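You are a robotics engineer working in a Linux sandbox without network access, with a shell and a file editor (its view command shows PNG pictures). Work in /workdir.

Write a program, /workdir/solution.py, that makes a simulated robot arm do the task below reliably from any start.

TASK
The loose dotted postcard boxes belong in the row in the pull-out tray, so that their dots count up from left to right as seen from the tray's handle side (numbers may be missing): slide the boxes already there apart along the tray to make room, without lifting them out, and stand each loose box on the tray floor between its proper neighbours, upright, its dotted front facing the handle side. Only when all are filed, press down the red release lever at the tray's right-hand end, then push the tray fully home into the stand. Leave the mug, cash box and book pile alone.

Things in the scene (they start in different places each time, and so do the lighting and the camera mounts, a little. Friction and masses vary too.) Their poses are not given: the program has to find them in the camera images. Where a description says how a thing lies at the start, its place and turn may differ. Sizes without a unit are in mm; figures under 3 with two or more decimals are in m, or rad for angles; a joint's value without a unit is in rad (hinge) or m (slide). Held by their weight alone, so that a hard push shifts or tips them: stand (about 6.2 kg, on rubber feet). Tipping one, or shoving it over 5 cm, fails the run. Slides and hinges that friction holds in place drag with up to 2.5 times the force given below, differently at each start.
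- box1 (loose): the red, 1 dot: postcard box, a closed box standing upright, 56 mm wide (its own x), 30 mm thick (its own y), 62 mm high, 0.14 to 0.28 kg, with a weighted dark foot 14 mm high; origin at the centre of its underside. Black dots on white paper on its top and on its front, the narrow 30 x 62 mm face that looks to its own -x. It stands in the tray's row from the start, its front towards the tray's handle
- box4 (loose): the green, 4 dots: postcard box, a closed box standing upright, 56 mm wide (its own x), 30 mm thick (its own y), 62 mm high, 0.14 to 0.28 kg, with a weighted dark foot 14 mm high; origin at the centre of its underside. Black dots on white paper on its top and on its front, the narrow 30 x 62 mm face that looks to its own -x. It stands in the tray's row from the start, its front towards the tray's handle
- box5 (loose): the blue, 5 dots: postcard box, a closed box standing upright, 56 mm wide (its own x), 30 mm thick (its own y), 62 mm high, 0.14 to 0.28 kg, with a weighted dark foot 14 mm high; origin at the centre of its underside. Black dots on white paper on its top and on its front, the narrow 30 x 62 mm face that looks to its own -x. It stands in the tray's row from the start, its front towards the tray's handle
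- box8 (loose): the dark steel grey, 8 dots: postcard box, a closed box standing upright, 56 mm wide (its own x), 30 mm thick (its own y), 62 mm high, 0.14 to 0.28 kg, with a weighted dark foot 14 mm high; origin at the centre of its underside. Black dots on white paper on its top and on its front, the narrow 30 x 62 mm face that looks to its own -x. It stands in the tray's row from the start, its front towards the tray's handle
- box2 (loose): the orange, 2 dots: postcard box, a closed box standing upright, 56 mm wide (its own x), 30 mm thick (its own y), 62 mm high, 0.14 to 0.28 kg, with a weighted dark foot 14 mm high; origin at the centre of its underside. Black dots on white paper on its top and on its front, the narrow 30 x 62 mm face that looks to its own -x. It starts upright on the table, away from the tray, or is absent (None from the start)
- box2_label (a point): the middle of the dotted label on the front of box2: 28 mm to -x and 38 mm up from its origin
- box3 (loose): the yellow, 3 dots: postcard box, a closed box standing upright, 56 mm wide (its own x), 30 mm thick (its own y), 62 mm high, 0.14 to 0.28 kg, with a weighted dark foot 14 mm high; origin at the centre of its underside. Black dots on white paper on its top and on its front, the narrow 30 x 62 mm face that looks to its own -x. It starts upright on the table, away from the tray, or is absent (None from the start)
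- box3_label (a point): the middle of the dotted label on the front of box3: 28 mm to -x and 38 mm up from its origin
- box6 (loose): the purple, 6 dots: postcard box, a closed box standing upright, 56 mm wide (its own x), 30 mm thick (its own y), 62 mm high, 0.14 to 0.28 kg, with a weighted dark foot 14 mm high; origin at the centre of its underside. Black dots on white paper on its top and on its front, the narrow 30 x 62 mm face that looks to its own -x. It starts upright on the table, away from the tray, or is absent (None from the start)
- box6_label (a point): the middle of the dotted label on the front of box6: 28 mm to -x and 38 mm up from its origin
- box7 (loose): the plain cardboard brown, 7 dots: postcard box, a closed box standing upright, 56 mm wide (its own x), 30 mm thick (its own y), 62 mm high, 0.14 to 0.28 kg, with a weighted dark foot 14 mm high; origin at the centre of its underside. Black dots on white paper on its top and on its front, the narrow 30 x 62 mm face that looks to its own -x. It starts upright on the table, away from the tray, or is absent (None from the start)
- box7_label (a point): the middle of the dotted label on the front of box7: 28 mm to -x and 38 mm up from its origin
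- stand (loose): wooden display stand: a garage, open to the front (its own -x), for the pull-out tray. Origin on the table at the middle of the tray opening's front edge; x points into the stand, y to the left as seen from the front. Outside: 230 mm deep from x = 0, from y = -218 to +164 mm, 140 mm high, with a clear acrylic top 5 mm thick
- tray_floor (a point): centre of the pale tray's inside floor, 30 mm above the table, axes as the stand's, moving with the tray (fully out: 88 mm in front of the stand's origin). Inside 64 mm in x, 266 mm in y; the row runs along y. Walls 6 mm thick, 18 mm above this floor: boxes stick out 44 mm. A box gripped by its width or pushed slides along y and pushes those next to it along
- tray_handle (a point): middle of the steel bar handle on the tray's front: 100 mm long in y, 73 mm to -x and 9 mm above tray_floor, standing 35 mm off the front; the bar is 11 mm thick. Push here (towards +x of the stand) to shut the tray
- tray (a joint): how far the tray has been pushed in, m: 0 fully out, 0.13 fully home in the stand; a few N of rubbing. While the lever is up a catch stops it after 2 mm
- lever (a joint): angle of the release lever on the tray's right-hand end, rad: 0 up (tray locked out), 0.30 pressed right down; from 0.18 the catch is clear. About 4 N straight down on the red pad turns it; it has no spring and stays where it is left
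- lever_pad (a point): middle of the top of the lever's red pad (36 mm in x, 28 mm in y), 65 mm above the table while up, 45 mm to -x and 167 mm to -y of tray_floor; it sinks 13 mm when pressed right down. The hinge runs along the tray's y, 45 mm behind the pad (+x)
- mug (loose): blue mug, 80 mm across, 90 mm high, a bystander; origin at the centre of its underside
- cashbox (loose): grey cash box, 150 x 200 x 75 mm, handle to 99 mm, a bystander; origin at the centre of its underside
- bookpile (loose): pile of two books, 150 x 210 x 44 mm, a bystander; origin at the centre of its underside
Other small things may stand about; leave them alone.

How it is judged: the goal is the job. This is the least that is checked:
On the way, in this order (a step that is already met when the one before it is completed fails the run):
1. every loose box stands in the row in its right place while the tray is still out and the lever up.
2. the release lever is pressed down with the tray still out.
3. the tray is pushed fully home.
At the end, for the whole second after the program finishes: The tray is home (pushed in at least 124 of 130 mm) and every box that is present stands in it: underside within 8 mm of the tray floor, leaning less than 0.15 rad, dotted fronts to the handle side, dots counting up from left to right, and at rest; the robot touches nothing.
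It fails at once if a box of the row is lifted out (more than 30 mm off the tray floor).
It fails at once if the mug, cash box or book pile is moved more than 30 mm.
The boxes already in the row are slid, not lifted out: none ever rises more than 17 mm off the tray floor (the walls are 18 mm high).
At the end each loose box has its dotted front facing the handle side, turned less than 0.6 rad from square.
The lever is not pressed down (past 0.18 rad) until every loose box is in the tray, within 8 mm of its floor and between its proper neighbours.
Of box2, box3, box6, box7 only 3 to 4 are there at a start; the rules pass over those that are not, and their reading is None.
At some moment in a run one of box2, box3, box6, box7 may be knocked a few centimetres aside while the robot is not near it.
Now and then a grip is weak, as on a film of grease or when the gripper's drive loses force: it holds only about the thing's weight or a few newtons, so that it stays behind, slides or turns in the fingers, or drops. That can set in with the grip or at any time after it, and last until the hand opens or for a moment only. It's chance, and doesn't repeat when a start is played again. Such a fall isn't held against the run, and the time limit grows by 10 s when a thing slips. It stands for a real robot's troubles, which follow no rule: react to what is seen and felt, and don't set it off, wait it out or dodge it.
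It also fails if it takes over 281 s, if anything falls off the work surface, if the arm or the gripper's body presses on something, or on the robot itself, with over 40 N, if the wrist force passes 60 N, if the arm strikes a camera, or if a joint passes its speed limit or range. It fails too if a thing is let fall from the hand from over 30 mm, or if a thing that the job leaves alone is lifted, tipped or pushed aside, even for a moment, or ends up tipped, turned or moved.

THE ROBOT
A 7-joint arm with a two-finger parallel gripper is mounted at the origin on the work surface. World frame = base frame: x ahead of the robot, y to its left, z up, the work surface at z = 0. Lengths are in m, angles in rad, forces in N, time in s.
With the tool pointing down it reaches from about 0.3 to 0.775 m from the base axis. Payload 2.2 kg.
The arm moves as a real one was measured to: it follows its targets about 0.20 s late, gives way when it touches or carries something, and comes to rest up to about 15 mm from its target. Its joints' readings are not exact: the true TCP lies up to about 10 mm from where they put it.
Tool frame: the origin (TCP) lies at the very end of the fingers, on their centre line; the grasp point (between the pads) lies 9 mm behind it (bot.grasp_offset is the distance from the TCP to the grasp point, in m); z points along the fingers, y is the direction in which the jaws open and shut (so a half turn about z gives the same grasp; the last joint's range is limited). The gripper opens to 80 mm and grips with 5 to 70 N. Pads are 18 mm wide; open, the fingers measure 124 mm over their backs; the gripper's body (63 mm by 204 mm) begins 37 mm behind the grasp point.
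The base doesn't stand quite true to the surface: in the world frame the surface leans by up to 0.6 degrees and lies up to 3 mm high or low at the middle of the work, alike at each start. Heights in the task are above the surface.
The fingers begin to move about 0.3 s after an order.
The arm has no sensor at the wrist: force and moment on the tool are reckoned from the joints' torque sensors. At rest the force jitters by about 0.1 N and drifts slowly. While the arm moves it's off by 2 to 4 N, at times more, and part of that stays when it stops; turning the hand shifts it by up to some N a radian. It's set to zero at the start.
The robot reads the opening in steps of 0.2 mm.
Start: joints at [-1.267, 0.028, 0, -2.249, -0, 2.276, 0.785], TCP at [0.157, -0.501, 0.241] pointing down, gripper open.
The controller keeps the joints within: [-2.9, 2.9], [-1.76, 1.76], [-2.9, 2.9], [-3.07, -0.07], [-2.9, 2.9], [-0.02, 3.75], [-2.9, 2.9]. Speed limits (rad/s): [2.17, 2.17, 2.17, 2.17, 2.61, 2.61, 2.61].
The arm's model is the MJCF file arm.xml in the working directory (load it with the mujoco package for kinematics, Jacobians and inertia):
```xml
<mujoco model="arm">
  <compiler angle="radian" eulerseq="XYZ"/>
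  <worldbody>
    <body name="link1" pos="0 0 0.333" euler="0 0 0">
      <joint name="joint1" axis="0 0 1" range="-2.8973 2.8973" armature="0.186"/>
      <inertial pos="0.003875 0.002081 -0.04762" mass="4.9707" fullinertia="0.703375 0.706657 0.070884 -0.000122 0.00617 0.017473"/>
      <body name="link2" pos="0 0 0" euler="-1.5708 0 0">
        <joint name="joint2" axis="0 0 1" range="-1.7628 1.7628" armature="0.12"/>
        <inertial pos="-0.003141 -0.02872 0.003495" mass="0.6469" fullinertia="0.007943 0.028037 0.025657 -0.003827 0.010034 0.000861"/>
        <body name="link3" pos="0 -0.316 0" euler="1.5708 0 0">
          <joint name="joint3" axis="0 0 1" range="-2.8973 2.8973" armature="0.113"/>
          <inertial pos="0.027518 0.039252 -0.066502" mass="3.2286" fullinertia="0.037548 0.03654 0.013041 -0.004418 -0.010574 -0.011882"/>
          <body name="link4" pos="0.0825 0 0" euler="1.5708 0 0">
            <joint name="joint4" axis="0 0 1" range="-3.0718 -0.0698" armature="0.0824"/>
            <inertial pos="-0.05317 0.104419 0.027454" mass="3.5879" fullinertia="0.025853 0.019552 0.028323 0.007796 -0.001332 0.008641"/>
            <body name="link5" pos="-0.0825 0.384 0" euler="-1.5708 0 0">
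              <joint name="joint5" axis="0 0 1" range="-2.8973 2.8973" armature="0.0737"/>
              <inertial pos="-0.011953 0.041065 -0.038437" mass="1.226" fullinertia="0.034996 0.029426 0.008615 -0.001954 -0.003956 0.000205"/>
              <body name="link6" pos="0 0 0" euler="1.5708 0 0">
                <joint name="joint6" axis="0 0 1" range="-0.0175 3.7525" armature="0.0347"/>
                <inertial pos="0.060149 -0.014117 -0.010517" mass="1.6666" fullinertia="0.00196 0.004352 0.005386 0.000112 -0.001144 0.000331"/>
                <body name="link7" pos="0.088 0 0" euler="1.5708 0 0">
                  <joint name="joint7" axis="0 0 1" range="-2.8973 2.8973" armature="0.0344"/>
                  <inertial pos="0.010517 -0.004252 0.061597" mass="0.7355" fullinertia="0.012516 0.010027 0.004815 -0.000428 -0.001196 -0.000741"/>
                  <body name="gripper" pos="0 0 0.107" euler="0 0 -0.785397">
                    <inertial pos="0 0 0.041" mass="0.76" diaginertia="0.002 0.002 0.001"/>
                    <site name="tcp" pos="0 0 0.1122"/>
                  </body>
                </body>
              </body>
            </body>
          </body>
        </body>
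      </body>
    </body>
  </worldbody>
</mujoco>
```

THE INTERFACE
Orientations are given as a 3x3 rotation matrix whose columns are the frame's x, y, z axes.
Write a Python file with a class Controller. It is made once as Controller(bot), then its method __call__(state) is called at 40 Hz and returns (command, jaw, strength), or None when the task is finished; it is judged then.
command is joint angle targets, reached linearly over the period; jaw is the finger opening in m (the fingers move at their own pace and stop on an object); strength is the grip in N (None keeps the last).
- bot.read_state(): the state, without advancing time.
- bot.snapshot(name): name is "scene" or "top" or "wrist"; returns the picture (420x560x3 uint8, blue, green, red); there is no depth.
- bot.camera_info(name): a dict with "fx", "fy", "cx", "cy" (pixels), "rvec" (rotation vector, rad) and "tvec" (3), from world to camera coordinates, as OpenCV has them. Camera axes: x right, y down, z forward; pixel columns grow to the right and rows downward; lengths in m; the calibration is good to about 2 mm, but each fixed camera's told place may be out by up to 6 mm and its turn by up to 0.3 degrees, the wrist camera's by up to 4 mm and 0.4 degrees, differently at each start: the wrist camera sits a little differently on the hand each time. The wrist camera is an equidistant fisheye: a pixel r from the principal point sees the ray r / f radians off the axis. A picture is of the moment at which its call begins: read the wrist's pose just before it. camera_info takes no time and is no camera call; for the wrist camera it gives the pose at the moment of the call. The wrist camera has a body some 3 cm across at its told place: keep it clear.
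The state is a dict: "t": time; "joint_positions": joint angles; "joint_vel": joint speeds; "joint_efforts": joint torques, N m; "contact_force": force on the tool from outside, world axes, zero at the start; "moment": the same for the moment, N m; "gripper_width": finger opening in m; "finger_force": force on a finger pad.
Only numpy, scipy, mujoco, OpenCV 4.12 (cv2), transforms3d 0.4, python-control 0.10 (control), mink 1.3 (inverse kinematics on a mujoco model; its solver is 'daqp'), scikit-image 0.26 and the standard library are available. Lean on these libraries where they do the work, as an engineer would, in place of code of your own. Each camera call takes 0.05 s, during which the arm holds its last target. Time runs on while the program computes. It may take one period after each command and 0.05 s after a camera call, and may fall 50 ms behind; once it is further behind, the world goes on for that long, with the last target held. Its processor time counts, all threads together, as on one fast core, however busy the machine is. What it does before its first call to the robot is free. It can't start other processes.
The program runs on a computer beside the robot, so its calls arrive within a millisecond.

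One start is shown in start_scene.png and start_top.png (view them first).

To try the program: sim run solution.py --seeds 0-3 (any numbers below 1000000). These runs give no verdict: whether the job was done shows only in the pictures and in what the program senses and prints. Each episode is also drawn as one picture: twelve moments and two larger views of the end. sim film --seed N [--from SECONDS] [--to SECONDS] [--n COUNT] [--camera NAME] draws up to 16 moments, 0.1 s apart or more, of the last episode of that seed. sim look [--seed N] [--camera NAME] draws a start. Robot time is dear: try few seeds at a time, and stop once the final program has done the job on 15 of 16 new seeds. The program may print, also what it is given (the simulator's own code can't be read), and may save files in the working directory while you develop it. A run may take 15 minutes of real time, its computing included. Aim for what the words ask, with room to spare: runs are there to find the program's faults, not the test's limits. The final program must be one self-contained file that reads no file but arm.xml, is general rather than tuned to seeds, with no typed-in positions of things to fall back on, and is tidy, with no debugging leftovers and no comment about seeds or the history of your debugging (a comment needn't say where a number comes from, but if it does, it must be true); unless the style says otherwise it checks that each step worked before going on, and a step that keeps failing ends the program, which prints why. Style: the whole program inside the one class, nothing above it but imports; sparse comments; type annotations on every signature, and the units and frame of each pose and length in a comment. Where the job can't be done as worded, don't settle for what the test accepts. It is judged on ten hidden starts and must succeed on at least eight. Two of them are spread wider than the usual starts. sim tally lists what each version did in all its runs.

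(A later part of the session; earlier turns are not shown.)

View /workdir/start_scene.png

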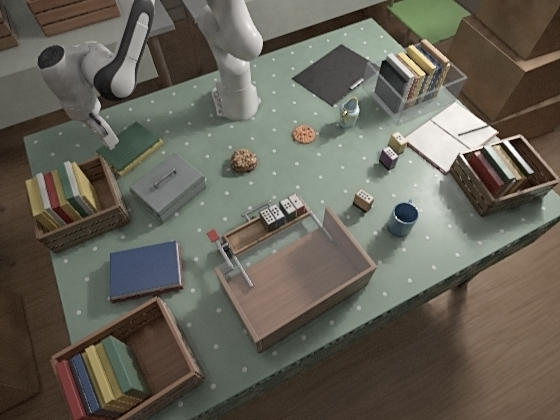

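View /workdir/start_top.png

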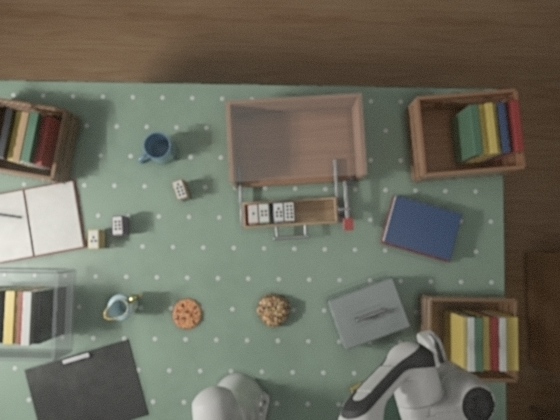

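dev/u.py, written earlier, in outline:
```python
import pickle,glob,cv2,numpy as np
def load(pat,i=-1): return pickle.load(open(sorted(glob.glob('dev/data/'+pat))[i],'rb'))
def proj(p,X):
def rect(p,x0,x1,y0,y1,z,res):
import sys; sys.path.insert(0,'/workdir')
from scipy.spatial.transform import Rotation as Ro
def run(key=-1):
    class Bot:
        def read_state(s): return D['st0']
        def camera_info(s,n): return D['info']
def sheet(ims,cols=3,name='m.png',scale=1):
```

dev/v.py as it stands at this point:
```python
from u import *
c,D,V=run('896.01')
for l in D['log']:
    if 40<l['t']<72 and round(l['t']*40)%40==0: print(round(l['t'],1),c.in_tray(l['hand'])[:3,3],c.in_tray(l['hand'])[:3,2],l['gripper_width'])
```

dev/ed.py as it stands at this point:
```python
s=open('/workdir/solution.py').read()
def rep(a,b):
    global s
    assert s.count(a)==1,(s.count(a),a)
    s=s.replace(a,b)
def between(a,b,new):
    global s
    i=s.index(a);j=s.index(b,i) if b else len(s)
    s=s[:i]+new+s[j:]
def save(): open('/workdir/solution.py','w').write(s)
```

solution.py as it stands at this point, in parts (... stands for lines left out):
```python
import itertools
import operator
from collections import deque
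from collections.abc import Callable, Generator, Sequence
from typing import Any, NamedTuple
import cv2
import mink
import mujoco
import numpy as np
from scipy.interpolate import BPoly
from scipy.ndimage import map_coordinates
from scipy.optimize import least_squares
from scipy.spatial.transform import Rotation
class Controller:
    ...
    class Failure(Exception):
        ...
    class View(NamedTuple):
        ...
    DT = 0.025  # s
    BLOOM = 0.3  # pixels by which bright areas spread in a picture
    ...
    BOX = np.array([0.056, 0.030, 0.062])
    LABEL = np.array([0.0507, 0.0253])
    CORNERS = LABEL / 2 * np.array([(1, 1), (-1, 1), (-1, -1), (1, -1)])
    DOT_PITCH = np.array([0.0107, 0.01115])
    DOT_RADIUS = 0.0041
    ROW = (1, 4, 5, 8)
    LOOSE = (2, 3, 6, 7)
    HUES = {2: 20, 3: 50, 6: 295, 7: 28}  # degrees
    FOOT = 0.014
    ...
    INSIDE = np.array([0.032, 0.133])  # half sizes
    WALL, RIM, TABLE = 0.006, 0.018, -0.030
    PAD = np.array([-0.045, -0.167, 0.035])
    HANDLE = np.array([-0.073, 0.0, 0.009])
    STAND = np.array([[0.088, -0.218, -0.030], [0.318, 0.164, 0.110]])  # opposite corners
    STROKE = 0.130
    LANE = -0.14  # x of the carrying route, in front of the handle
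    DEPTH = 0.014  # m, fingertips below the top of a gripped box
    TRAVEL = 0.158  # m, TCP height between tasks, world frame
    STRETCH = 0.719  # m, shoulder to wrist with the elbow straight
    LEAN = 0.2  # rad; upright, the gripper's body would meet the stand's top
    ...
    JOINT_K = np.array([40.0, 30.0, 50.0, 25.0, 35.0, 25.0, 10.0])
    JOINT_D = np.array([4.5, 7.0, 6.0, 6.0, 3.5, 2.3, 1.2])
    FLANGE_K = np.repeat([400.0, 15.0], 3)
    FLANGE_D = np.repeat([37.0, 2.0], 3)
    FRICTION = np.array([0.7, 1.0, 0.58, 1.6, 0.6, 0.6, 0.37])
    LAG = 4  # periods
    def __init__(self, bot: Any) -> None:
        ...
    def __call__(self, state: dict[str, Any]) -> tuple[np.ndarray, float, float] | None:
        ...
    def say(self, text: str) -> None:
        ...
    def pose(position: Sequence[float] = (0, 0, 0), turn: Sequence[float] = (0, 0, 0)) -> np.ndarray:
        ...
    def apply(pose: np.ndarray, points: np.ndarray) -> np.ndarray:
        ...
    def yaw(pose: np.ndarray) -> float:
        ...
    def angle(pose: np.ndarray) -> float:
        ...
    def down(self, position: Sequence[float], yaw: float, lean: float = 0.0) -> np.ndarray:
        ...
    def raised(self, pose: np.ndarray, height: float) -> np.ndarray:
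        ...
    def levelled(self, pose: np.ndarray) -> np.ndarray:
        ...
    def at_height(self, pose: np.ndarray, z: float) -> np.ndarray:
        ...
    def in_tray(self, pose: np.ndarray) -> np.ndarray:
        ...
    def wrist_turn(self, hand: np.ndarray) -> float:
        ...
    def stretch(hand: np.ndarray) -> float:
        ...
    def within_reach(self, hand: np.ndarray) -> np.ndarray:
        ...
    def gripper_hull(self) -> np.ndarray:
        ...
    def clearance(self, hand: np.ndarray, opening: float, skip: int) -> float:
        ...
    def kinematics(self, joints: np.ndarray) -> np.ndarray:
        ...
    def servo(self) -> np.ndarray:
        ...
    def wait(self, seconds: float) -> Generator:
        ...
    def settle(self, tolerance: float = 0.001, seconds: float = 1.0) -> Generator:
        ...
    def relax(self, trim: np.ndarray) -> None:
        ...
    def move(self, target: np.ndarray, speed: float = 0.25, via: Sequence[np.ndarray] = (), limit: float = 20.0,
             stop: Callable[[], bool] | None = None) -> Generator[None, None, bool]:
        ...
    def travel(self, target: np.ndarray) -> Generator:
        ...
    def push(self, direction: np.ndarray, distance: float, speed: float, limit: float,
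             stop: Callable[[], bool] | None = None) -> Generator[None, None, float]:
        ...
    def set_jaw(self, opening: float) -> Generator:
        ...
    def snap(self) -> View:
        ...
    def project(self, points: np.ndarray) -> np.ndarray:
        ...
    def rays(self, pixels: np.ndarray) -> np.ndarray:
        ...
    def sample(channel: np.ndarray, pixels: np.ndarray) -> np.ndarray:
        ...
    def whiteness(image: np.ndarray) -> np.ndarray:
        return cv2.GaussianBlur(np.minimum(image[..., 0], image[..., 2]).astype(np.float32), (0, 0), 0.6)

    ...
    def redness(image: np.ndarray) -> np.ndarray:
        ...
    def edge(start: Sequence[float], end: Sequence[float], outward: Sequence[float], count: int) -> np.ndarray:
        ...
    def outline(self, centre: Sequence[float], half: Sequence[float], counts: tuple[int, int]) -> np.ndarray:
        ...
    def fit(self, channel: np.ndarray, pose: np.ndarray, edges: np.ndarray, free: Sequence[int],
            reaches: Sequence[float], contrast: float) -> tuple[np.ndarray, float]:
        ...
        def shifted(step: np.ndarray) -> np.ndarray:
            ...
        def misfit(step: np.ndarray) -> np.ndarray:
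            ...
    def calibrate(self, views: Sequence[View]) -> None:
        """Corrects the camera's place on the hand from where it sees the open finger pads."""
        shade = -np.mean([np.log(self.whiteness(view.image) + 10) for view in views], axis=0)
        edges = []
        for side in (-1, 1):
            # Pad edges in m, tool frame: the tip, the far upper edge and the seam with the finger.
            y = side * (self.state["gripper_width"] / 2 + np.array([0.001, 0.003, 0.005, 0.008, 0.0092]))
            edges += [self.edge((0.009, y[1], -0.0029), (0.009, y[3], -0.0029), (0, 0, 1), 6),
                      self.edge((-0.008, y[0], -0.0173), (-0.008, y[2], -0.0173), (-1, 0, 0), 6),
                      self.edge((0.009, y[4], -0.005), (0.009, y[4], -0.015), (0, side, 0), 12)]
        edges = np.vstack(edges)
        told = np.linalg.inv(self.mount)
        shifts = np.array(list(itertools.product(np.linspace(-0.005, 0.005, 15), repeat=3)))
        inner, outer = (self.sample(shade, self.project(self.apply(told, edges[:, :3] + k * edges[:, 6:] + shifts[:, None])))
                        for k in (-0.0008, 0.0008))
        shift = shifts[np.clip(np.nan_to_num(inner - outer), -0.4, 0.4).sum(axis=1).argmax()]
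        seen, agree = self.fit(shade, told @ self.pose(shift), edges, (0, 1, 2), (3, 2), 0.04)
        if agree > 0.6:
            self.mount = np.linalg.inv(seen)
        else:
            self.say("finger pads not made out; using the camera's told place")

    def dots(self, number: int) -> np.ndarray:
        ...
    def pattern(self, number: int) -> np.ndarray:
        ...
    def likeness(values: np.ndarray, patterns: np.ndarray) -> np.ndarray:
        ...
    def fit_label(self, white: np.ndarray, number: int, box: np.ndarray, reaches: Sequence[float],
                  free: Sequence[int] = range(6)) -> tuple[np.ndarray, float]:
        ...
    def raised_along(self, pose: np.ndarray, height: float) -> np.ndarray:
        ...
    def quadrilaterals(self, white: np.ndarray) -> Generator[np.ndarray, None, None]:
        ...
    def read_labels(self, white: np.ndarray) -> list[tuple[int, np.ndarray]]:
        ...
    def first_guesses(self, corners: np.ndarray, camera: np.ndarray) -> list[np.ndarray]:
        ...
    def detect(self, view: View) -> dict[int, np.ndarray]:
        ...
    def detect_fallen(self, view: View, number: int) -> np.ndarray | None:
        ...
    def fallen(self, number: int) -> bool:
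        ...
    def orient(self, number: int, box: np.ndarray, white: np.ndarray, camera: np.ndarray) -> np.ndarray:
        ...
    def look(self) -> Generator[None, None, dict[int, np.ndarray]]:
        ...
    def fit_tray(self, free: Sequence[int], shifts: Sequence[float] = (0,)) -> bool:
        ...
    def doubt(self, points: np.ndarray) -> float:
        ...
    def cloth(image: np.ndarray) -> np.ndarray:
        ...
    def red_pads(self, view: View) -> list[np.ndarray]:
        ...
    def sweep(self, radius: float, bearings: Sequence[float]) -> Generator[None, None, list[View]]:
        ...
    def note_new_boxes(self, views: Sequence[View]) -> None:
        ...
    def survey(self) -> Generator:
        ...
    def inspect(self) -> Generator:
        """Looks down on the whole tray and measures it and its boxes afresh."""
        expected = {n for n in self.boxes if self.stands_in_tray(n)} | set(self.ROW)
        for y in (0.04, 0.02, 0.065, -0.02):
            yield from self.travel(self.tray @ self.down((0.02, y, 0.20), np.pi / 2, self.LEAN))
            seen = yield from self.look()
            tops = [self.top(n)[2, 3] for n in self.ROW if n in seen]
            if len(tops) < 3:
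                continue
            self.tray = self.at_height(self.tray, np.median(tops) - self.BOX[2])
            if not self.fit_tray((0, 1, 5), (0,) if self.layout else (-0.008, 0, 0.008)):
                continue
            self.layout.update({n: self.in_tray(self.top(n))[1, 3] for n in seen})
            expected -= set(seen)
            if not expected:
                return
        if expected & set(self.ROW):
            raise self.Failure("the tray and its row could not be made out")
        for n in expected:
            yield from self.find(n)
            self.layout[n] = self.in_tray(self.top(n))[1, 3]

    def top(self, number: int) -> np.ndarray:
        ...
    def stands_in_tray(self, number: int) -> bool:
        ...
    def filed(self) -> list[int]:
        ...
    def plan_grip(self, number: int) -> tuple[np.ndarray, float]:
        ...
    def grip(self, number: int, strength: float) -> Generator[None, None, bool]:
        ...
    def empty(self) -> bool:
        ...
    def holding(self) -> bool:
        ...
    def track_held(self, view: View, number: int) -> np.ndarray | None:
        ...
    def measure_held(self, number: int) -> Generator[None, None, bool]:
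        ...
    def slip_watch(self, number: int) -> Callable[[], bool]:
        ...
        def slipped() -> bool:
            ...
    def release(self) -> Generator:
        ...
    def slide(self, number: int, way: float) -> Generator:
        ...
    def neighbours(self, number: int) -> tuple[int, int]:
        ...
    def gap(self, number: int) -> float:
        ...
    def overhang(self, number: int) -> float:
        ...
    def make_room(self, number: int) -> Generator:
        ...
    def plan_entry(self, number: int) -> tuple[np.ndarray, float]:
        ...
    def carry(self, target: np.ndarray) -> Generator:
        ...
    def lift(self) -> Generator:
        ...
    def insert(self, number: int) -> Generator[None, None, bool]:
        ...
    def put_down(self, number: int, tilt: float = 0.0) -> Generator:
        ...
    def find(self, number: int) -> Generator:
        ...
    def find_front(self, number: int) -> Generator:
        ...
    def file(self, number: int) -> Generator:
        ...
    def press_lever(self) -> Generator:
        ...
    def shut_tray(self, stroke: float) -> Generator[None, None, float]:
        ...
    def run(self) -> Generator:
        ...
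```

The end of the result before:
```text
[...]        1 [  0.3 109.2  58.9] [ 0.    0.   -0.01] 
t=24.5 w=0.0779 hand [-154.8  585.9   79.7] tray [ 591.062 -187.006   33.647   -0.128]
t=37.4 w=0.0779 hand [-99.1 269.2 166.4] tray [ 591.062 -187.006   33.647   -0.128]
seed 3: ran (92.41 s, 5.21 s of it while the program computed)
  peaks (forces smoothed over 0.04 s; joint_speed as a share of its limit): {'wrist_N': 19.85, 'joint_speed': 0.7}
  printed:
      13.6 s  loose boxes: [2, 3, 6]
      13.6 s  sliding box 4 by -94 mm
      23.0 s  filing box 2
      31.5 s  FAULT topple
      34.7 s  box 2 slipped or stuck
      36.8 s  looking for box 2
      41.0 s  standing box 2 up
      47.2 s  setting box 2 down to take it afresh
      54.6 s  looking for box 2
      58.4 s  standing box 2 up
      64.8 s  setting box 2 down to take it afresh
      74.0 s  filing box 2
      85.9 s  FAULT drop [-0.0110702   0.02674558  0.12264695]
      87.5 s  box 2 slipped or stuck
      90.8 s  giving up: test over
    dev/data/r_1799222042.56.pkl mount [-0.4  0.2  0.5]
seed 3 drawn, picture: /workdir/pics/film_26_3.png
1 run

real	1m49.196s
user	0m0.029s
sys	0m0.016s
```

```bash
cd /workdir; cat > dev/v.py <<'E'
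from u import *
out=[]
for key in ('871.63','272.90','308.23','278.12','262.68','042.56'):
  c,D,V=run(key)
  for p,v in zip(D['pics'],V):
    if 'det' in p and p['t']>8 and abs(c.in_tray(v.hand)[2,3]-.2)<.006 and abs(c.in_tray(v.hand)[1,3])<.07:
        print(key,round(p['t'],1),sorted(p['det']))
        if not {1,4,5,8}<=set(p['det']):
            w=c.whiteness(v.image);print([n for n,_ in c.read_labels(w)]);out.append(cv2.resize(v.image[270:420,160:360],None,fx=3,fy=3,interpolation=2))
sheet(out,3)
E
python dev/v.py
```

View /workdir/m.png

```text
871.63 8.9 [1, 4, 5, 8]
871.63 19.9 [1, 4, 8]
[1, 8, 4]
871.63 20.6 [1, 4]
[4, 1]
871.63 21.5 [1, 4, 5, 8]
871.63 74.1 [1, 2, 4, 8]
[2, 1, 8, 4]
871.63 74.8 [1, 2, 4]
[4, 2, 1]
871.63 75.9 [1, 2, 4, 5, 8]
272.90 8.4 [1, 4, 5, 8]
272.90 19.1 [1, 4, 5, 8]
272.90 34.9 [1, 2, 4, 5, 8]
272.90 51.2 [1, 2, 3, 4, 5, 8]
272.90 61.0 [1, 2, 3, 4, 5, 8]
272.90 75.2 [1, 2, 3, 4, 5, 6, 8]
272.90 91.3 [1, 2, 3, 4, 5, 6, 7, 8]
308.23 8.1 [1, 4, 5, 8]
308.23 20.0 [1, 4, 5, 8]
308.23 41.6 [1, 2, 4, 5, 8]
308.23 42.7 [1, 2, 4, 5, 8]
308.23 58.9 [1, 2, 3, 4, 5, 8]
308.23 68.8 [1, 2, 3, 4, 5, 8]
308.23 83.8 [1, 2, 4, 5, 6, 8]
308.23 84.9 [1, 2, 3, 4, 5, 6, 8]
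278.12 8.5 [1, 3, 4, 5, 8]
278.12 19.5 [1, 3, 4, 5, 8]
278.12 35.2 [1, 2, 3, 4, 5, 8]
278.12 50.0 [1, 2, 3, 4, 5, 8]
278.12 60.0 [1, 2, 3, 4, 5, 8]
278.12 81.8 [1, 2, 3, 4, 5, 7, 8]
262.68 8.4 [1, 4, 5, 8]
262.68 18.7 [1, 4, 5, 8]
262.68 38.1 [1, 2, 4, 5, 8]
262.68 48.6 [1, 2, 4, 5, 8]
262.68 64.3 [1, 2, 4, 5, 6, 8]
262.68 79.8 [1, 2, 4, 5, 6, 7, 8]
042.56 13.4 [1, 4, 5, 8]
042.56 22.9 [1, 4, 5, 8]
042.56 90.6 [1, 2, 4, 5, 8]
```

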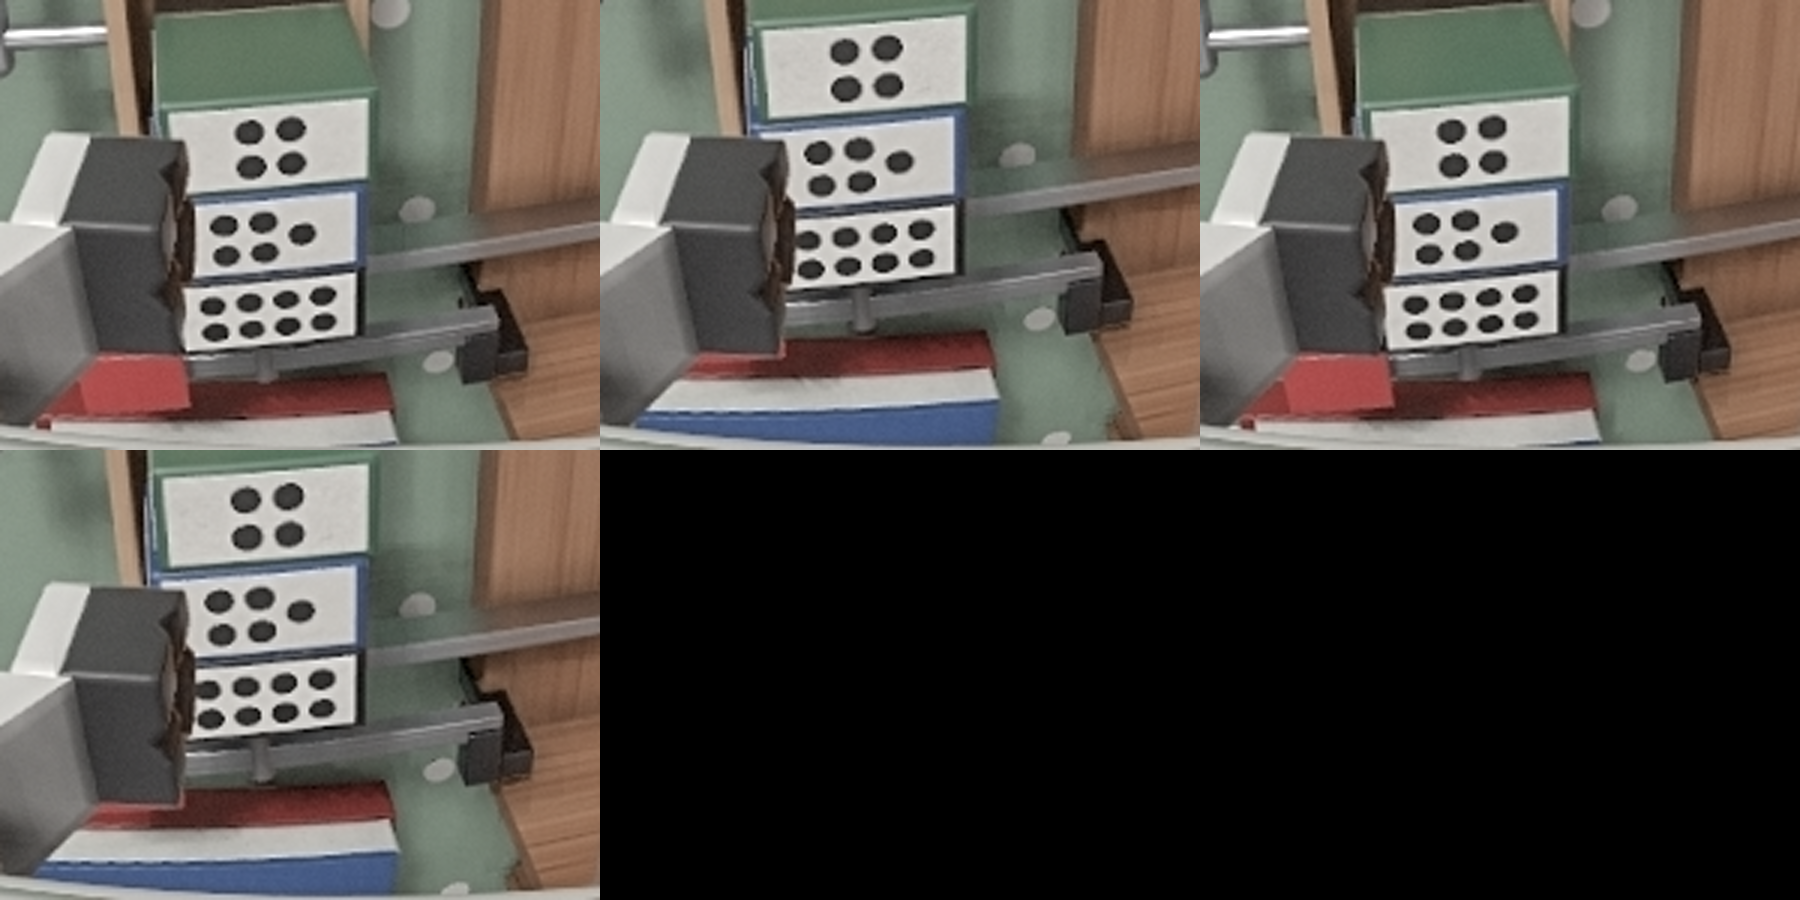

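```bash
cd /workdir; sed -i 's/self.down((0.02, y, 0.20)/self.down((-0.005, y, 0.20)/' solution.py; cat > dev/v.py <<'E'
from u import *
import collections
S=collections.defaultdict(list)
for key in ('871.63','272.90','308.23','278.12','262.68','042.56'):
  c,D,V=run(key)
  for p,v in zip(D['pics'],V):
    if 'det' not in p: continue
    w=c.whiteness(v.image);cam=v.hand@c.mount
    grid=np.c_[c.grid,np.ones(len(c.grid))]
    for n,k in c.read_labels(w):
        rays=grid@cv2.getPerspectiveTransform(c.CORNERS.astype('f4'),k).T;sc=np.sort(c.likeness(c.sample(w,c.project(rays/rays[:,2:])),c.patterns))
        ag=max(c.fit_label(w,n,c.raised_along(l,-.062),(2,1.5,1.5),range(6) if i else (0,1,2,5))[1] for i,l in enumerate(c.first_guesses(k,cam)))
        if n in p['det']: S[n].append((sc[-1],sc[-1]-sc[-2],ag))
        else: print(key,round(p['t'],1),n,round(sc[-1],2),round(ag,2))
for n in sorted(S): print(n,len(S[n]),np.percentile(S[n],[0,5,50],axis=0).T.round(2).tolist())
c,D,V=run('308.23');v=V[np.argmin([abs(p['t']-83.8) for p in D['pics']])]
sheet([v.image,cv2.cvtColor(c.whiteness(v.image).astype('u1'),8)],2,scale=1.6)
E
python dev/v.py
```

View /workdir/m.png

```text
871.63 5.8 1 0.72 0.64
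871.63 37.4 1 0.7 0.49
871.63 51.8 1 0.91 0.89
871.63 57.5 1 0.91 0.92
871.63 59.5 4 0.83 0.89
871.63 64.6 1 0.92 0.92
272.90 5.8 7 0.73 0.84
272.90 25.6 7 0.77 0.76
272.90 62.7 1 0.76 0.76
308.23 83.8 3 0.89 0.66
278.12 26.8 2 0.74 0.58
278.12 37.2 7 0.73 0.65
042.56 78.2 6 0.81 0.72
042.56 82.0 6 0.79 0.81
1 113 [[0.71, 0.74, 0.95], [0.08, 0.22, 0.28], [0.38, 0.83, 0.97]]
2 103 [[0.71, 0.82, 0.95], [0.21, 0.24, 0.3], [0.77, 0.86, 0.95]]
3 54 [[0.8, 0.86, 0.93], [0.22, 0.23, 0.25], [0.68, 0.78, 0.9]]
4 88 [[0.83, 0.88, 0.95], [0.15, 0.19, 0.23], [0.83, 0.84, 0.94]]
5 85 [[0.71, 0.84, 0.94], [0.03, 0.18, 0.19], [0.81, 0.85, 0.93]]
6 52 [[0.76, 0.81, 0.94], [0.1, 0.16, 0.21], [0.79, 0.81, 0.95]]
7 36 [[0.7, 0.8, 0.95], [0.14, 0.16, 0.18], [0.76, 0.79, 0.92]]
8 57 [[0.86, 0.89, 0.93], [0.13, 0.16, 0.18], [0.89, 0.9, 0.95]]
```

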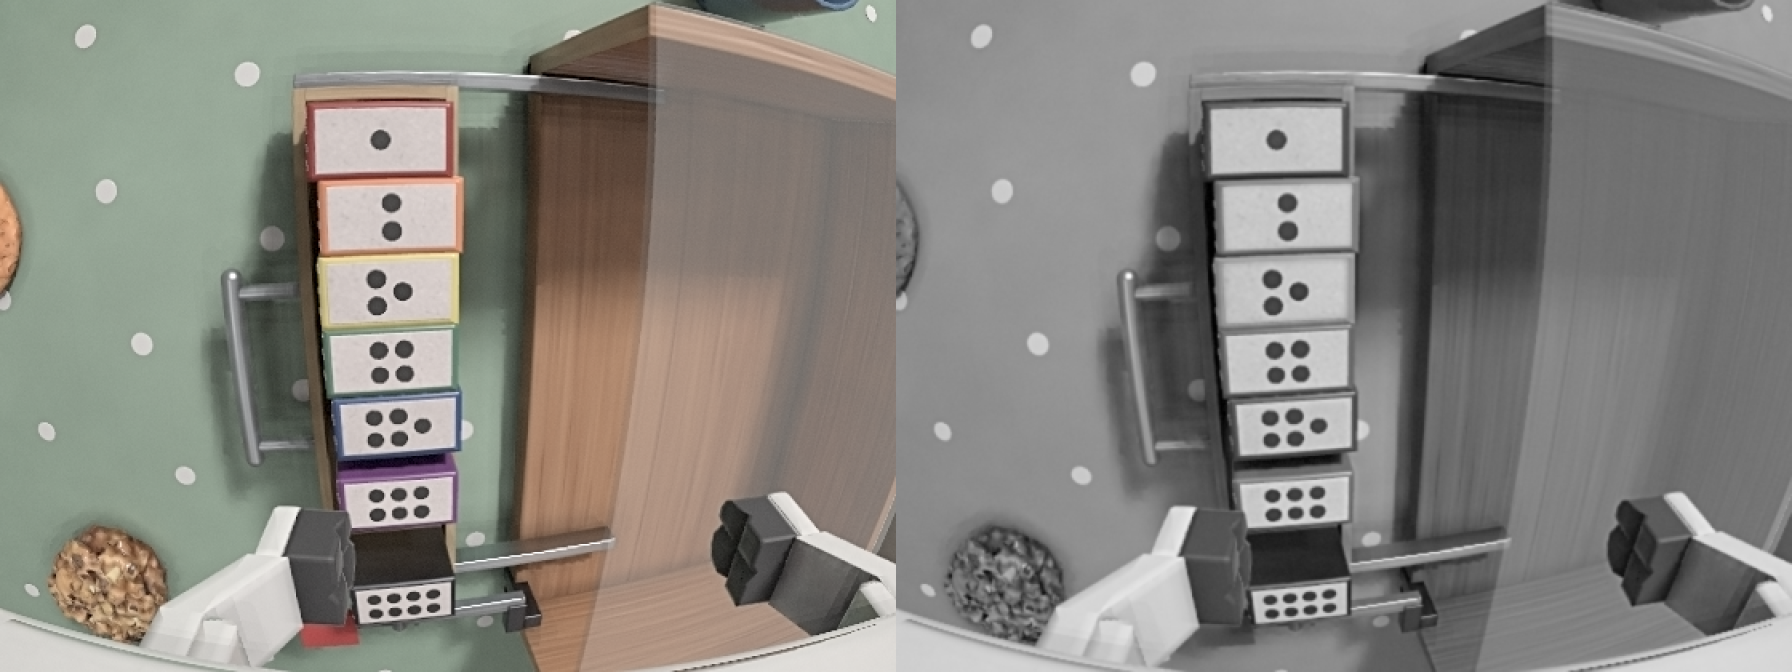

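```bash
cd /workdir; cat > dev/v.py <<'E'
from u import *
import collections
R=[run(k) for k in ('900.62','272.90','308.23','278.12','262.68')]
for k in (0,0.4,0.8):
  S=collections.defaultdict(list)
  for c,D,V in R:
   for p,v in zip(D['pics'],V):
    if 'det' not in p or not(p['t']>30 and abs(c.in_tray(v.hand)[2,3]-.2)<.006): continue
    im=v.image.astype('f4');w=cv2.GaussianBlur(im.min(2)-k*(im.max(2)-im.min(2)),(0,0),.6);cam=v.hand@c.mount;P={}
    for n,q in c.read_labels(w):
        b,a=c.fit_label(w,n,c.raised_along(c.first_guesses(q,cam)[0],-.062),(2,1.5,1.5),(0,1,2,5));P[n]=(c.in_tray(cam@b)[:3,3],a)
    if not {1,4,5,8}<=set(P): continue
    f=np.polyfit([P[n][0][1] for n in (1,4,5,8)],[P[n][0][2] for n in (1,4,5,8)],1)
    for n,(x,a) in P.items():
        if abs(x[1])<.13:S[n].append((1e3*(x[2]-np.polyval(f,x[1])),a))
  print(k,{n:(len(S[n]),round(np.mean(S[n],0)[0],1).item(),round(np.min(S[n],0)[1],2).item()) for n in sorted(S)})
E
python dev/v.py
```

```text
0 {1: (29, -0.3, 0.91), 2: (29, -0.5, 0.94), 3: (20, -2.2, 0.59), 4: (29, 0.6, 0.83), 5: (29, -0.3, 0.84), 6: (10, 0.2, 0.91), 7: (5, -1.2, 0.82), 8: (29, -0.0, 0.89)}
0.4 {1: (29, -0.3, 0.91), 2: (29, -0.5, 0.94), 3: (20, -3.1, 0.83), 4: (29, 0.6, 0.83), 5: (29, -0.3, 0.84), 6: (10, 0.1, 0.91), 7: (5, -1.4, 0.83), 8: (29, -0.0, 0.89)}
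0.8 {1: (30, -0.3, 0.91), 2: (30, -0.7, 0.95), 3: (20, -3.2, 0.88), 4: (30, 0.7, 0.83), 5: (30, -0.4, 0.83), 6: (10, 0.1, 0.91), 7: (5, -1.5, 0.83), 8: (30, -0.0, 0.87)}
```

```bash
cd /workdir; cat > dev/p.py <<'E'
from ed import *
rep('''        return cv2.GaussianBlur(np.minimum(image[..., 0], image[..., 2]).astype(np.float32), (0, 0), 0.6)''',
'''        blue, green, red = cv2.split(image.astype(np.float32))
        low, high = cv2.min(cv2.min(blue, green), red), cv2.max(cv2.max(blue, green), red)
        return cv2.GaussianBlur(low - 0.7 * (high - low), (0, 0), 0.6)''')
rep("shade = -np.mean([np.log(self.whiteness(view.image) + 10) for view in views], axis=0)","shade = -np.mean([np.log(cv2.GaussianBlur(view.image.min(axis=2) + 10.0, (0, 0), 0.6)) for view in views], axis=0)")
save()
E
python dev/p.py; cat -n solution.py | sed -n 1,330p
```

```bash
cd /workdir; cat -n solution.py | sed -n 330,640p
```

```bash
cd /workdir; cat -n solution.py | sed -n '640,$p'
```

```text
     1	import itertools
     2	import operator
     3	from collections import deque
     4	from collections.abc import Callable, Generator, Sequence
     5	from typing import Any, NamedTuple
     6	
     7	import cv2
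     8	import mink
     9	import mujoco
    10	import numpy as np
    11	from scipy.interpolate import BPoly
    12	from scipy.ndimage import map_coordinates
    13	from scipy.optimize import least_squares
    14	from scipy.spatial.transform import Rotation
    15	
    16	
    17	class Controller:
    18	    """Files the loose boxes in the tray's row, presses the lever and shuts the tray.
    19	
    20	    Units are m, rad, N and s. Poses are 4x4 matrices in the world frame unless a comment names
    21	    another frame. The tray frame is tray_floor with the tray out; box and tool frames are the task's.
    22	    """
    23	
    24	    class Failure(Exception):
    25	        """A step that cannot be completed."""
    26	
    27	    class View(NamedTuple):
    28	        image: np.ndarray  # wrist picture, BGR
    29	        hand: np.ndarray  # tool pose when it was taken, world frame
    30	
    31	    DT = 0.025  # s
    32	    BLOOM = 0.3  # pixels by which bright areas spread in a picture
    33	
    34	    # Lengths in m, box frame.
    35	    BOX = np.array([0.056, 0.030, 0.062])
    36	    LABEL = np.array([0.0507, 0.0253])
    37	    CORNERS = LABEL / 2 * np.array([(1, 1), (-1, 1), (-1, -1), (1, -1)])
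    38	    DOT_PITCH = np.array([0.0107, 0.01115])
    39	    DOT_RADIUS = 0.0041
    40	    ROW = (1, 4, 5, 8)
    41	    LOOSE = (2, 3, 6, 7)
    42	    HUES = {2: 20, 3: 50, 6: 295, 7: 28}  # degrees
    43	    FOOT = 0.014
    44	
    45	    # Lengths in m, tray frame.
    46	    INSIDE = np.array([0.032, 0.133])  # half sizes
    47	    WALL, RIM, TABLE = 0.006, 0.018, -0.030
    48	    PAD = np.array([-0.045, -0.167, 0.035])
    49	    HANDLE = np.array([-0.073, 0.0, 0.009])
    50	    STAND = np.array([[0.088, -0.218, -0.030], [0.318, 0.164, 0.110]])  # opposite corners
    51	    STROKE = 0.130
    52	    LANE = -0.14  # x of the carrying route, in front of the handle
    53	
    54	    DEPTH = 0.014  # m, fingertips below the top of a gripped box
    55	    TRAVEL = 0.158  # m, TCP height between tasks, world frame
    56	    STRETCH = 0.719  # m, shoulder to wrist with the elbow straight
    57	    LEAN = 0.2  # rad; upright, the gripper's body would meet the stand's top
    58	
    59	    # The arm's servo as fitted to logged motion: joint and flange stiffness, damping, friction (SI).
    60	    JOINT_K = np.array([40.0, 30.0, 50.0, 25.0, 35.0, 25.0, 10.0])
    61	    JOINT_D = np.array([4.5, 7.0, 6.0, 6.0, 3.5, 2.3, 1.2])
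    62	    FLANGE_K = np.repeat([400.0, 15.0], 3)
    63	    FLANGE_D = np.repeat([37.0, 2.0], 3)
    64	    FRICTION = np.array([0.7, 1.0, 0.58, 1.6, 0.6, 0.6, 0.37])
    65	    LAG = 4  # periods
    66	
    67	    def __init__(self, bot: Any) -> None:
    68	        self.bot = bot
    69	        self.model = mujoco.MjModel.from_xml_path("arm.xml")
    70	        self.data = mujoco.MjData(self.model)
    71	        self.state = bot.read_state()
    72	        joints = np.array(self.state["joint_positions"])
    73	        self.ik = mink.Configuration(self.model, joints)
    74	        self.reach_task = mink.FrameTask("tcp", "site", position_cost=1.0, orientation_cost=0.3)
    75	        self.posture_task = mink.PostureTask(self.model, cost=[0, 0, 0.02, 0, 0.02, 0, 0], gain=0.03)
    76	        self.posture_task.set_target(np.zeros(7))
    77	        self.tasks = [self.reach_task, self.posture_task]
    78	        self.limits = [mink.ConfigurationLimit(self.model, min_distance_from_limits=0.08)]
    79	        self.hand = self.kinematics(joints)  # measured tool pose
    80	        self.goal = self.hand.copy()  # wanted tool pose
    81	        self.planned = deque([joints] * (self.LAG + 1), maxlen=self.LAG + 1)
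    82	        self.trim = np.zeros(7)  # N m
    83	        self.force = np.zeros(3)  # N, smoothed, world axes
    84	        self.jaw, self.strength, self.load = 0.08, 40.0, 0.0  # m, N, N
    85	
    86	        info = bot.camera_info("wrist")
    87	        self.focal = np.array([info["fx"], info["fy"]])
    88	        self.centre = np.array([info["cx"], info["cy"]])
    89	        world_in_camera = self.pose(info["tvec"], info["rvec"])
    90	        self.mount = np.linalg.inv(world_in_camera @ self.hand)  # camera pose, tool frame
    91	        # Points on a box's top, m from its middle, box axes.
    92	        self.grid = np.mgrid[-0.027:0.027:55j, -0.014:0.014:29j].reshape(2, -1).T
    93	        self.patterns = np.array([self.pattern(n) for n in range(1, 9)])
    94	        self.hull = self.gripper_hull()
    95	
    96	        self.tray = np.eye(4)
    97	        self.boxes: dict[int, np.ndarray] = {}  # last seen poses
    98	        self.layout: dict[int, float] = {}  # y of the boxes at the last inspection, m, tray frame
    99	        self.held = np.eye(4)  # pose of the gripped box, tool frame
   100	        self.facing: set[int] = set()  # boxes whose front has been told from their back
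   101	        self.bare_table: list[tuple[np.ndarray, np.ndarray]] = []  # camera pose and mask of empty table
   102	        self.view = self.View(np.empty(0), self.hand)  # the last look
   103	        self.job = self.run()
   104	
   105	    def __call__(self, state: dict[str, Any]) -> tuple[np.ndarray, float, float] | None:
   106	        self.state = state
   107	        self.hand = self.kinematics(state["joint_positions"])
   108	        self.force += 0.3 * (state["contact_force"] - self.force)
   109	        try:
   110	            next(self.job)
   111	        except StopIteration:
   112	            self.say("done")
   113	            return None
   114	        except self.Failure as reason:
   115	            self.say(f"giving up: {reason}")
   116	            return None
   117	        return self.servo(), self.jaw, self.strength
   118	
   119	    def say(self, text: str) -> None:
   120	        print(f"{self.state['t']:6.1f} s  {text}")
   121	
   122	    # ---- Geometry
   123	
   124	    @staticmethod
   125	    def pose(position: Sequence[float] = (0, 0, 0), turn: Sequence[float] = (0, 0, 0)) -> np.ndarray:
   126	        """Pose from a position (m) and a rotation vector (rad), both in the parent frame."""
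   127	        result = np.eye(4)
   128	        result[:3, :3] = cv2.Rodrigues(np.array(turn, float))[0]
   129	        result[:3, 3] = position
   130	        return result
   131	
   132	    @staticmethod
   133	    def apply(pose: np.ndarray, points: np.ndarray) -> np.ndarray:
   134	        return points @ pose[:3, :3].T + pose[:3, 3]
   135	
   136	    @staticmethod
   137	    def yaw(pose: np.ndarray) -> float:
   138	        return float(np.arctan2(pose[1, 0], pose[0, 0]))
   139	
   140	    @staticmethod
   141	    def angle(pose: np.ndarray) -> float:
   142	        return float(Rotation.from_matrix(pose[:3, :3]).magnitude())
   143	
   144	    def down(self, position: Sequence[float], yaw: float, lean: float = 0.0) -> np.ndarray:
   145	        """Tool pose in a level frame: pointing down, x axis at yaw, leaning back towards the frame's -x."""
   146	        return self.pose(position, (0, -lean, 0)) @ self.pose(turn=(0, 0, yaw)) @ self.pose(turn=(np.pi, 0, 0))
   147	
   148	    def raised(self, pose: np.ndarray, height: float) -> np.ndarray:
   149	        return self.pose((0, 0, height)) @ pose
   150	
   151	    def levelled(self, pose: np.ndarray) -> np.ndarray:
   152	        return self.pose(pose[:3, 3], (0, 0, self.yaw(pose)))
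   153	
   154	    def at_height(self, pose: np.ndarray, z: float) -> np.ndarray:
   155	        return self.raised(pose, z - pose[2, 3])
   156	
   157	    def in_tray(self, pose: np.ndarray) -> np.ndarray:
   158	        return np.linalg.inv(self.tray) @ pose
   159	
   160	    def wrist_turn(self, hand: np.ndarray) -> float:
   161	        """Roughly the last joint's angle (rad) at a downward tool pose."""
   162	        heading = np.arctan2(hand[0, 1], -hand[1, 1])
   163	        turn = np.arctan2(hand[1, 3], hand[0, 3]) + np.pi / 4 - heading
   164	        return float((turn + np.pi) % (2 * np.pi) - np.pi)
   165	
   166	    @staticmethod
   167	    def stretch(hand: np.ndarray) -> float:
   168	        """Roughly the distance (m) from shoulder to wrist at a tool pose."""
   169	        above = hand[:3, 3] - 0.219 * hand[:3, 2] - (0, 0, 0.333)
   170	        outward = np.cross((above[1], -above[0], 0), hand[:3, 2])
   171	        return float(np.linalg.norm(above - 0.088 * outward / np.linalg.norm(outward)))
   172	
   173	    def within_reach(self, hand: np.ndarray) -> np.ndarray:
   174	        """A tool pose, shifted radially if it would fold or straighten the elbow too far."""
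   175	        for _ in range(3):
   176	            stretch = self.stretch(hand)
   177	            shift = np.clip(stretch, 0.25, self.STRETCH - 0.008) - stretch
   178	            hand = self.pose((*(shift * hand[:2, 3] / np.linalg.norm(hand[:2, 3])), 0)) @ hand
   179	        return hand
   180	
   181	    def gripper_hull(self) -> np.ndarray:
   182	        """Points on the gripper's body and camera, m, tool frame."""
   183	        grid = np.stack(np.meshgrid(np.linspace(-0.032, 0.032, 9), np.linspace(-0.104, 0.104, 27),
   184	                                    np.linspace(-0.110, -0.046, 9)), -1).reshape(-1, 3)
   185	        skin = (np.abs(grid[:, 0]) > 0.031) | (np.abs(grid[:, 1]) > 0.103) | (grid[:, 2] > -0.047)
   186	        camera = self.mount[:3, 3] + np.array(list(itertools.product((-0.016, 0.016), repeat=3)))
   187	        return np.vstack([grid[skin], camera])
   188	
   189	    def clearance(self, hand: np.ndarray, opening: float, skip: int) -> float:
   190	        """Least distance (m) from the gripper at a tool pose to the stand, tray, table and all boxes but one."""
   191	        tips = np.array(list(itertools.product((-0.009, 0, 0.009), (opening / 2, opening / 2 + 0.015), (0, -0.016))))
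   192	        points = self.apply(hand, np.vstack([self.hull, tips, tips * (1, -1, 1)]))
   193	        outer = self.INSIDE + self.WALL
   194	        blocks = [(self.tray, *self.STAND),
   195	                  (self.tray, np.array([self.HANDLE[0] - 0.006, -0.055, self.TABLE]), np.array([0, 0.055, 0.015])),
   196	                  (self.tray, np.r_[-outer, self.TABLE], np.r_[outer, self.RIM])]
   197	        blocks += [(box, self.BOX * (-0.5, -0.5, 0), self.BOX * (0.5, 0.5, 1))
   198	                   for n, box in self.boxes.items() if n != skip]
   199	        least = points[:, 2].min()
   200	        for frame, low, high in blocks:
   201	            local = self.apply(np.linalg.inv(frame), points)
   202	            outside = np.maximum(low - local, local - high)
   203	            distance = np.linalg.norm(np.maximum(outside, 0), axis=1) + np.minimum(outside.max(axis=1), 0)
   204	            least = min(least, distance.min())
   205	        return float(least)
   206	
   207	    # ---- Motion
   208	
   209	    def kinematics(self, joints: np.ndarray) -> np.ndarray:
   210	        self.data.qpos[:] = joints
   211	        mujoco.mj_fwdPosition(self.model, self.data)
   212	        hand = np.eye(4)
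   213	        hand[:3, :3], hand[:3, 3] = self.data.site("tcp").xmat.reshape(3, 3), self.data.site("tcp").xpos
   214	        return hand
   215	
   216	    def servo(self) -> np.ndarray:
   217	        """Joint targets, offset so that the soft arm overcomes its friction and follows the goal pose."""
   218	        self.reach_task.set_target(mink.SE3.from_matrix(self.goal))
   219	        for _ in range(2):
   220	            step = mink.solve_ik(self.ik, self.tasks, self.DT, "daqp", 1e-6, limits=self.limits)
   221	            self.ik.integrate_inplace(step, self.DT)
   222	        before = self.planned[-1]
   223	        wanted = before + np.clip(self.ik.q - before, -1.5 * self.DT, 1.5 * self.DT)
   224	        speed = (wanted - before) / self.DT
   225	        acceleration = np.clip((speed - (before - self.planned[-2]) / self.DT) / self.DT, -4, 4)
   226	        self.planned.append(wanted)
   227	        error = self.planned[0] - self.state["joint_positions"]
   228	
   229	        jac, inertial = np.zeros((6, 7)), np.zeros(7)
   230	        mujoco.mj_jacBody(self.model, self.data, jac[:3], jac[3:], self.model.body("gripper").id)
   231	        mujoco.mj_mulM(self.model, self.data, inertial, acceleration)
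   232	        stiffness = np.diag(self.JOINT_K) + jac.T * self.FLANGE_K @ jac
   233	        damping = np.diag(self.JOINT_D) + jac.T * self.FLANGE_D @ jac
   234	        drift = stiffness @ (error - np.clip(error, -0.0004, 0.0004))
   235	        self.trim = np.clip(self.trim + 2.5 * self.DT * drift, -2 * self.FRICTION, 2 * self.FRICTION)
   236	        torque = (inertial + damping @ speed + jac[2] * self.load + self.trim
   237	                  + 0.85 * self.FRICTION * np.tanh(speed / 0.01 + error / 0.003))
   238	        command = wanted + 0.5 * np.clip(error, -0.03, 0.03) + np.linalg.solve(stiffness, torque)
   239	        return np.clip(command, self.model.jnt_range[:, 0] + 0.03, self.model.jnt_range[:, 1] - 0.03)
   240	
   241	    def wait(self, seconds: float) -> Generator:
   242	        for _ in range(round(seconds / self.DT)):
   243	            yield
   244	
   245	    def settle(self, tolerance: float = 0.001, seconds: float = 1.0) -> Generator:
   246	        """Waits until the TCP rests within tolerance (m) of the goal, or time is up."""
   247	        yield from self.wait(0.15)
   248	        for _ in range(round(seconds / self.DT)):
   249	            off = np.linalg.norm(self.goal[:3, 3] - self.hand[:3, 3])
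   250	            if off < tolerance and np.abs(self.state["joint_vel"]).max() < 0.02:
   251	                return
   252	            yield
   253	
   254	    def relax(self, trim: np.ndarray) -> None:
   255	        """Stops pressing: the goal becomes the present pose, with the trim (N m) from before the contact."""
   256	        joints = np.array(self.state["joint_positions"])
   257	        self.goal, self.trim = self.hand.copy(), trim
   258	        self.ik.update(joints)
   259	        self.planned.extend([joints] * (self.LAG + 1))
   260	
   261	    def move(self, target: np.ndarray, speed: float = 0.25, via: Sequence[np.ndarray] = (), limit: float = 20.0,
   262	             stop: Callable[[], bool] | None = None) -> Generator[None, None, bool]:
   263	        """Glides to a tool pose at a mean speed (m/s), bending towards the via points (m, world frame).
   264	
   265	        Returns False if cut short by stop() or by a change of force over limit (N).
   266	        """
   267	        start, target, rest, trim = self.goal, self.within_reach(target), self.force.copy(), self.trim
   268	        path = BPoly(np.array([start[:3, 3], *via, target[:3, 3]])[:, None], [0, 1])
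   269	        length = np.linalg.norm(np.diff(path(np.linspace(0, 1, 20)), axis=0), axis=1).sum()
   270	        # The turn about the vertical goes the way that keeps the last joint within its range.
   271	        spin = (self.wrist_turn(start) - self.wrist_turn(target)
   272	                + np.arctan2(target[1, 3], target[0, 3]) - np.arctan2(start[1, 3], start[0, 3]))
   273	        tip = Rotation.from_matrix((self.pose(turn=(0, 0, -spin)) @ target)[:3, :3] @ start[:3, :3].T).as_rotvec()
   274	        bend = 2 * np.ptp([np.arccos(min(1.0, self.stretch(end) / self.STRETCH)) for end in (start, target)])
   275	        steps = int((0.3 + max(length / speed, abs(spin) / 0.9, np.linalg.norm(tip) / 0.5, bend / 0.4)) / self.DT)
   276	        for i in range(1, steps + 1):
   277	            share = (1 - np.cos(np.pi * i / steps)) / 2
   278	            self.goal = self.pose(turn=(0, 0, share * spin)) @ self.pose(turn=share * tip) @ start
   279	            self.goal[:3, 3] = path(share)
   280	            self.goal = self.within_reach(self.goal)
   281	            yield
   282	            if np.linalg.norm(self.force - rest) > limit or (stop and stop()):
   283	                self.relax(trim)
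   284	                return False
   285	        return True
   286	
   287	    def travel(self, target: np.ndarray) -> Generator:
   288	        """Goes to a tool pose above the things on the table, rising first if need be."""
   289	        if self.goal[2, 3] < self.TRAVEL - 0.005:
   290	            yield from self.move(self.at_height(self.goal, self.TRAVEL), limit=35)
   291	        if not (yield from self.move(target, 0.3)):
   292	            raise self.Failure("the arm ran into something")
   293	
   294	    def push(self, direction: np.ndarray, distance: float, speed: float, limit: float,
   295	             stop: Callable[[], bool] | None = None) -> Generator[None, None, float]:
   296	        """Drives along a world direction until the TCP has gone distance (m) or meets limit (N).
   297	
   298	        Returns the distance gone.
   299	        """
   300	        start, origin, rest, trim = self.goal, self.hand[:3, 3].copy(), self.force.copy(), self.trim
   301	        lead = gone = pace = 0.0
   302	        while gone < distance - 0.0005 and (rest - self.force) @ direction < limit and lead - gone < 0.035:
   303	            pace = min(speed, pace + 0.15 * self.DT, 0.006 + 2.5 * (distance - gone))
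   304	            lead += pace * self.DT
   305	            self.goal = self.pose(direction * lead) @ start
   306	            yield
   307	            gone = float((self.hand[:3, 3] - origin) @ direction)
   308	            if stop and stop():
   309	                break
   310	        self.relax(trim)
   311	        return gone
   312	
   313	    def set_jaw(self, opening: float) -> Generator:
   314	        """Orders an opening (m) and waits until the fingers have stopped."""
   315	        self.jaw = opening
   316	        widths = deque(maxlen=4)
   317	        yield from self.wait(0.45)
   318	        for _ in range(60):
   319	            widths.append(self.state["gripper_width"])
   320	            if len(widths) == 4 and np.ptp(widths) < 0.0005:
   321	                return
   322	            yield
   323	
   324	    # ---- Vision
   325	
   326	    def snap(self) -> View:
   327	        hand = self.kinematics(self.bot.read_state()["joint_positions"])
   328	        view = self.View(self.bot.snapshot("wrist"), hand)
   329	        self.state = self.bot.read_state()
   330	        self.hand = self.kinematics(self.state["joint_positions"])
```

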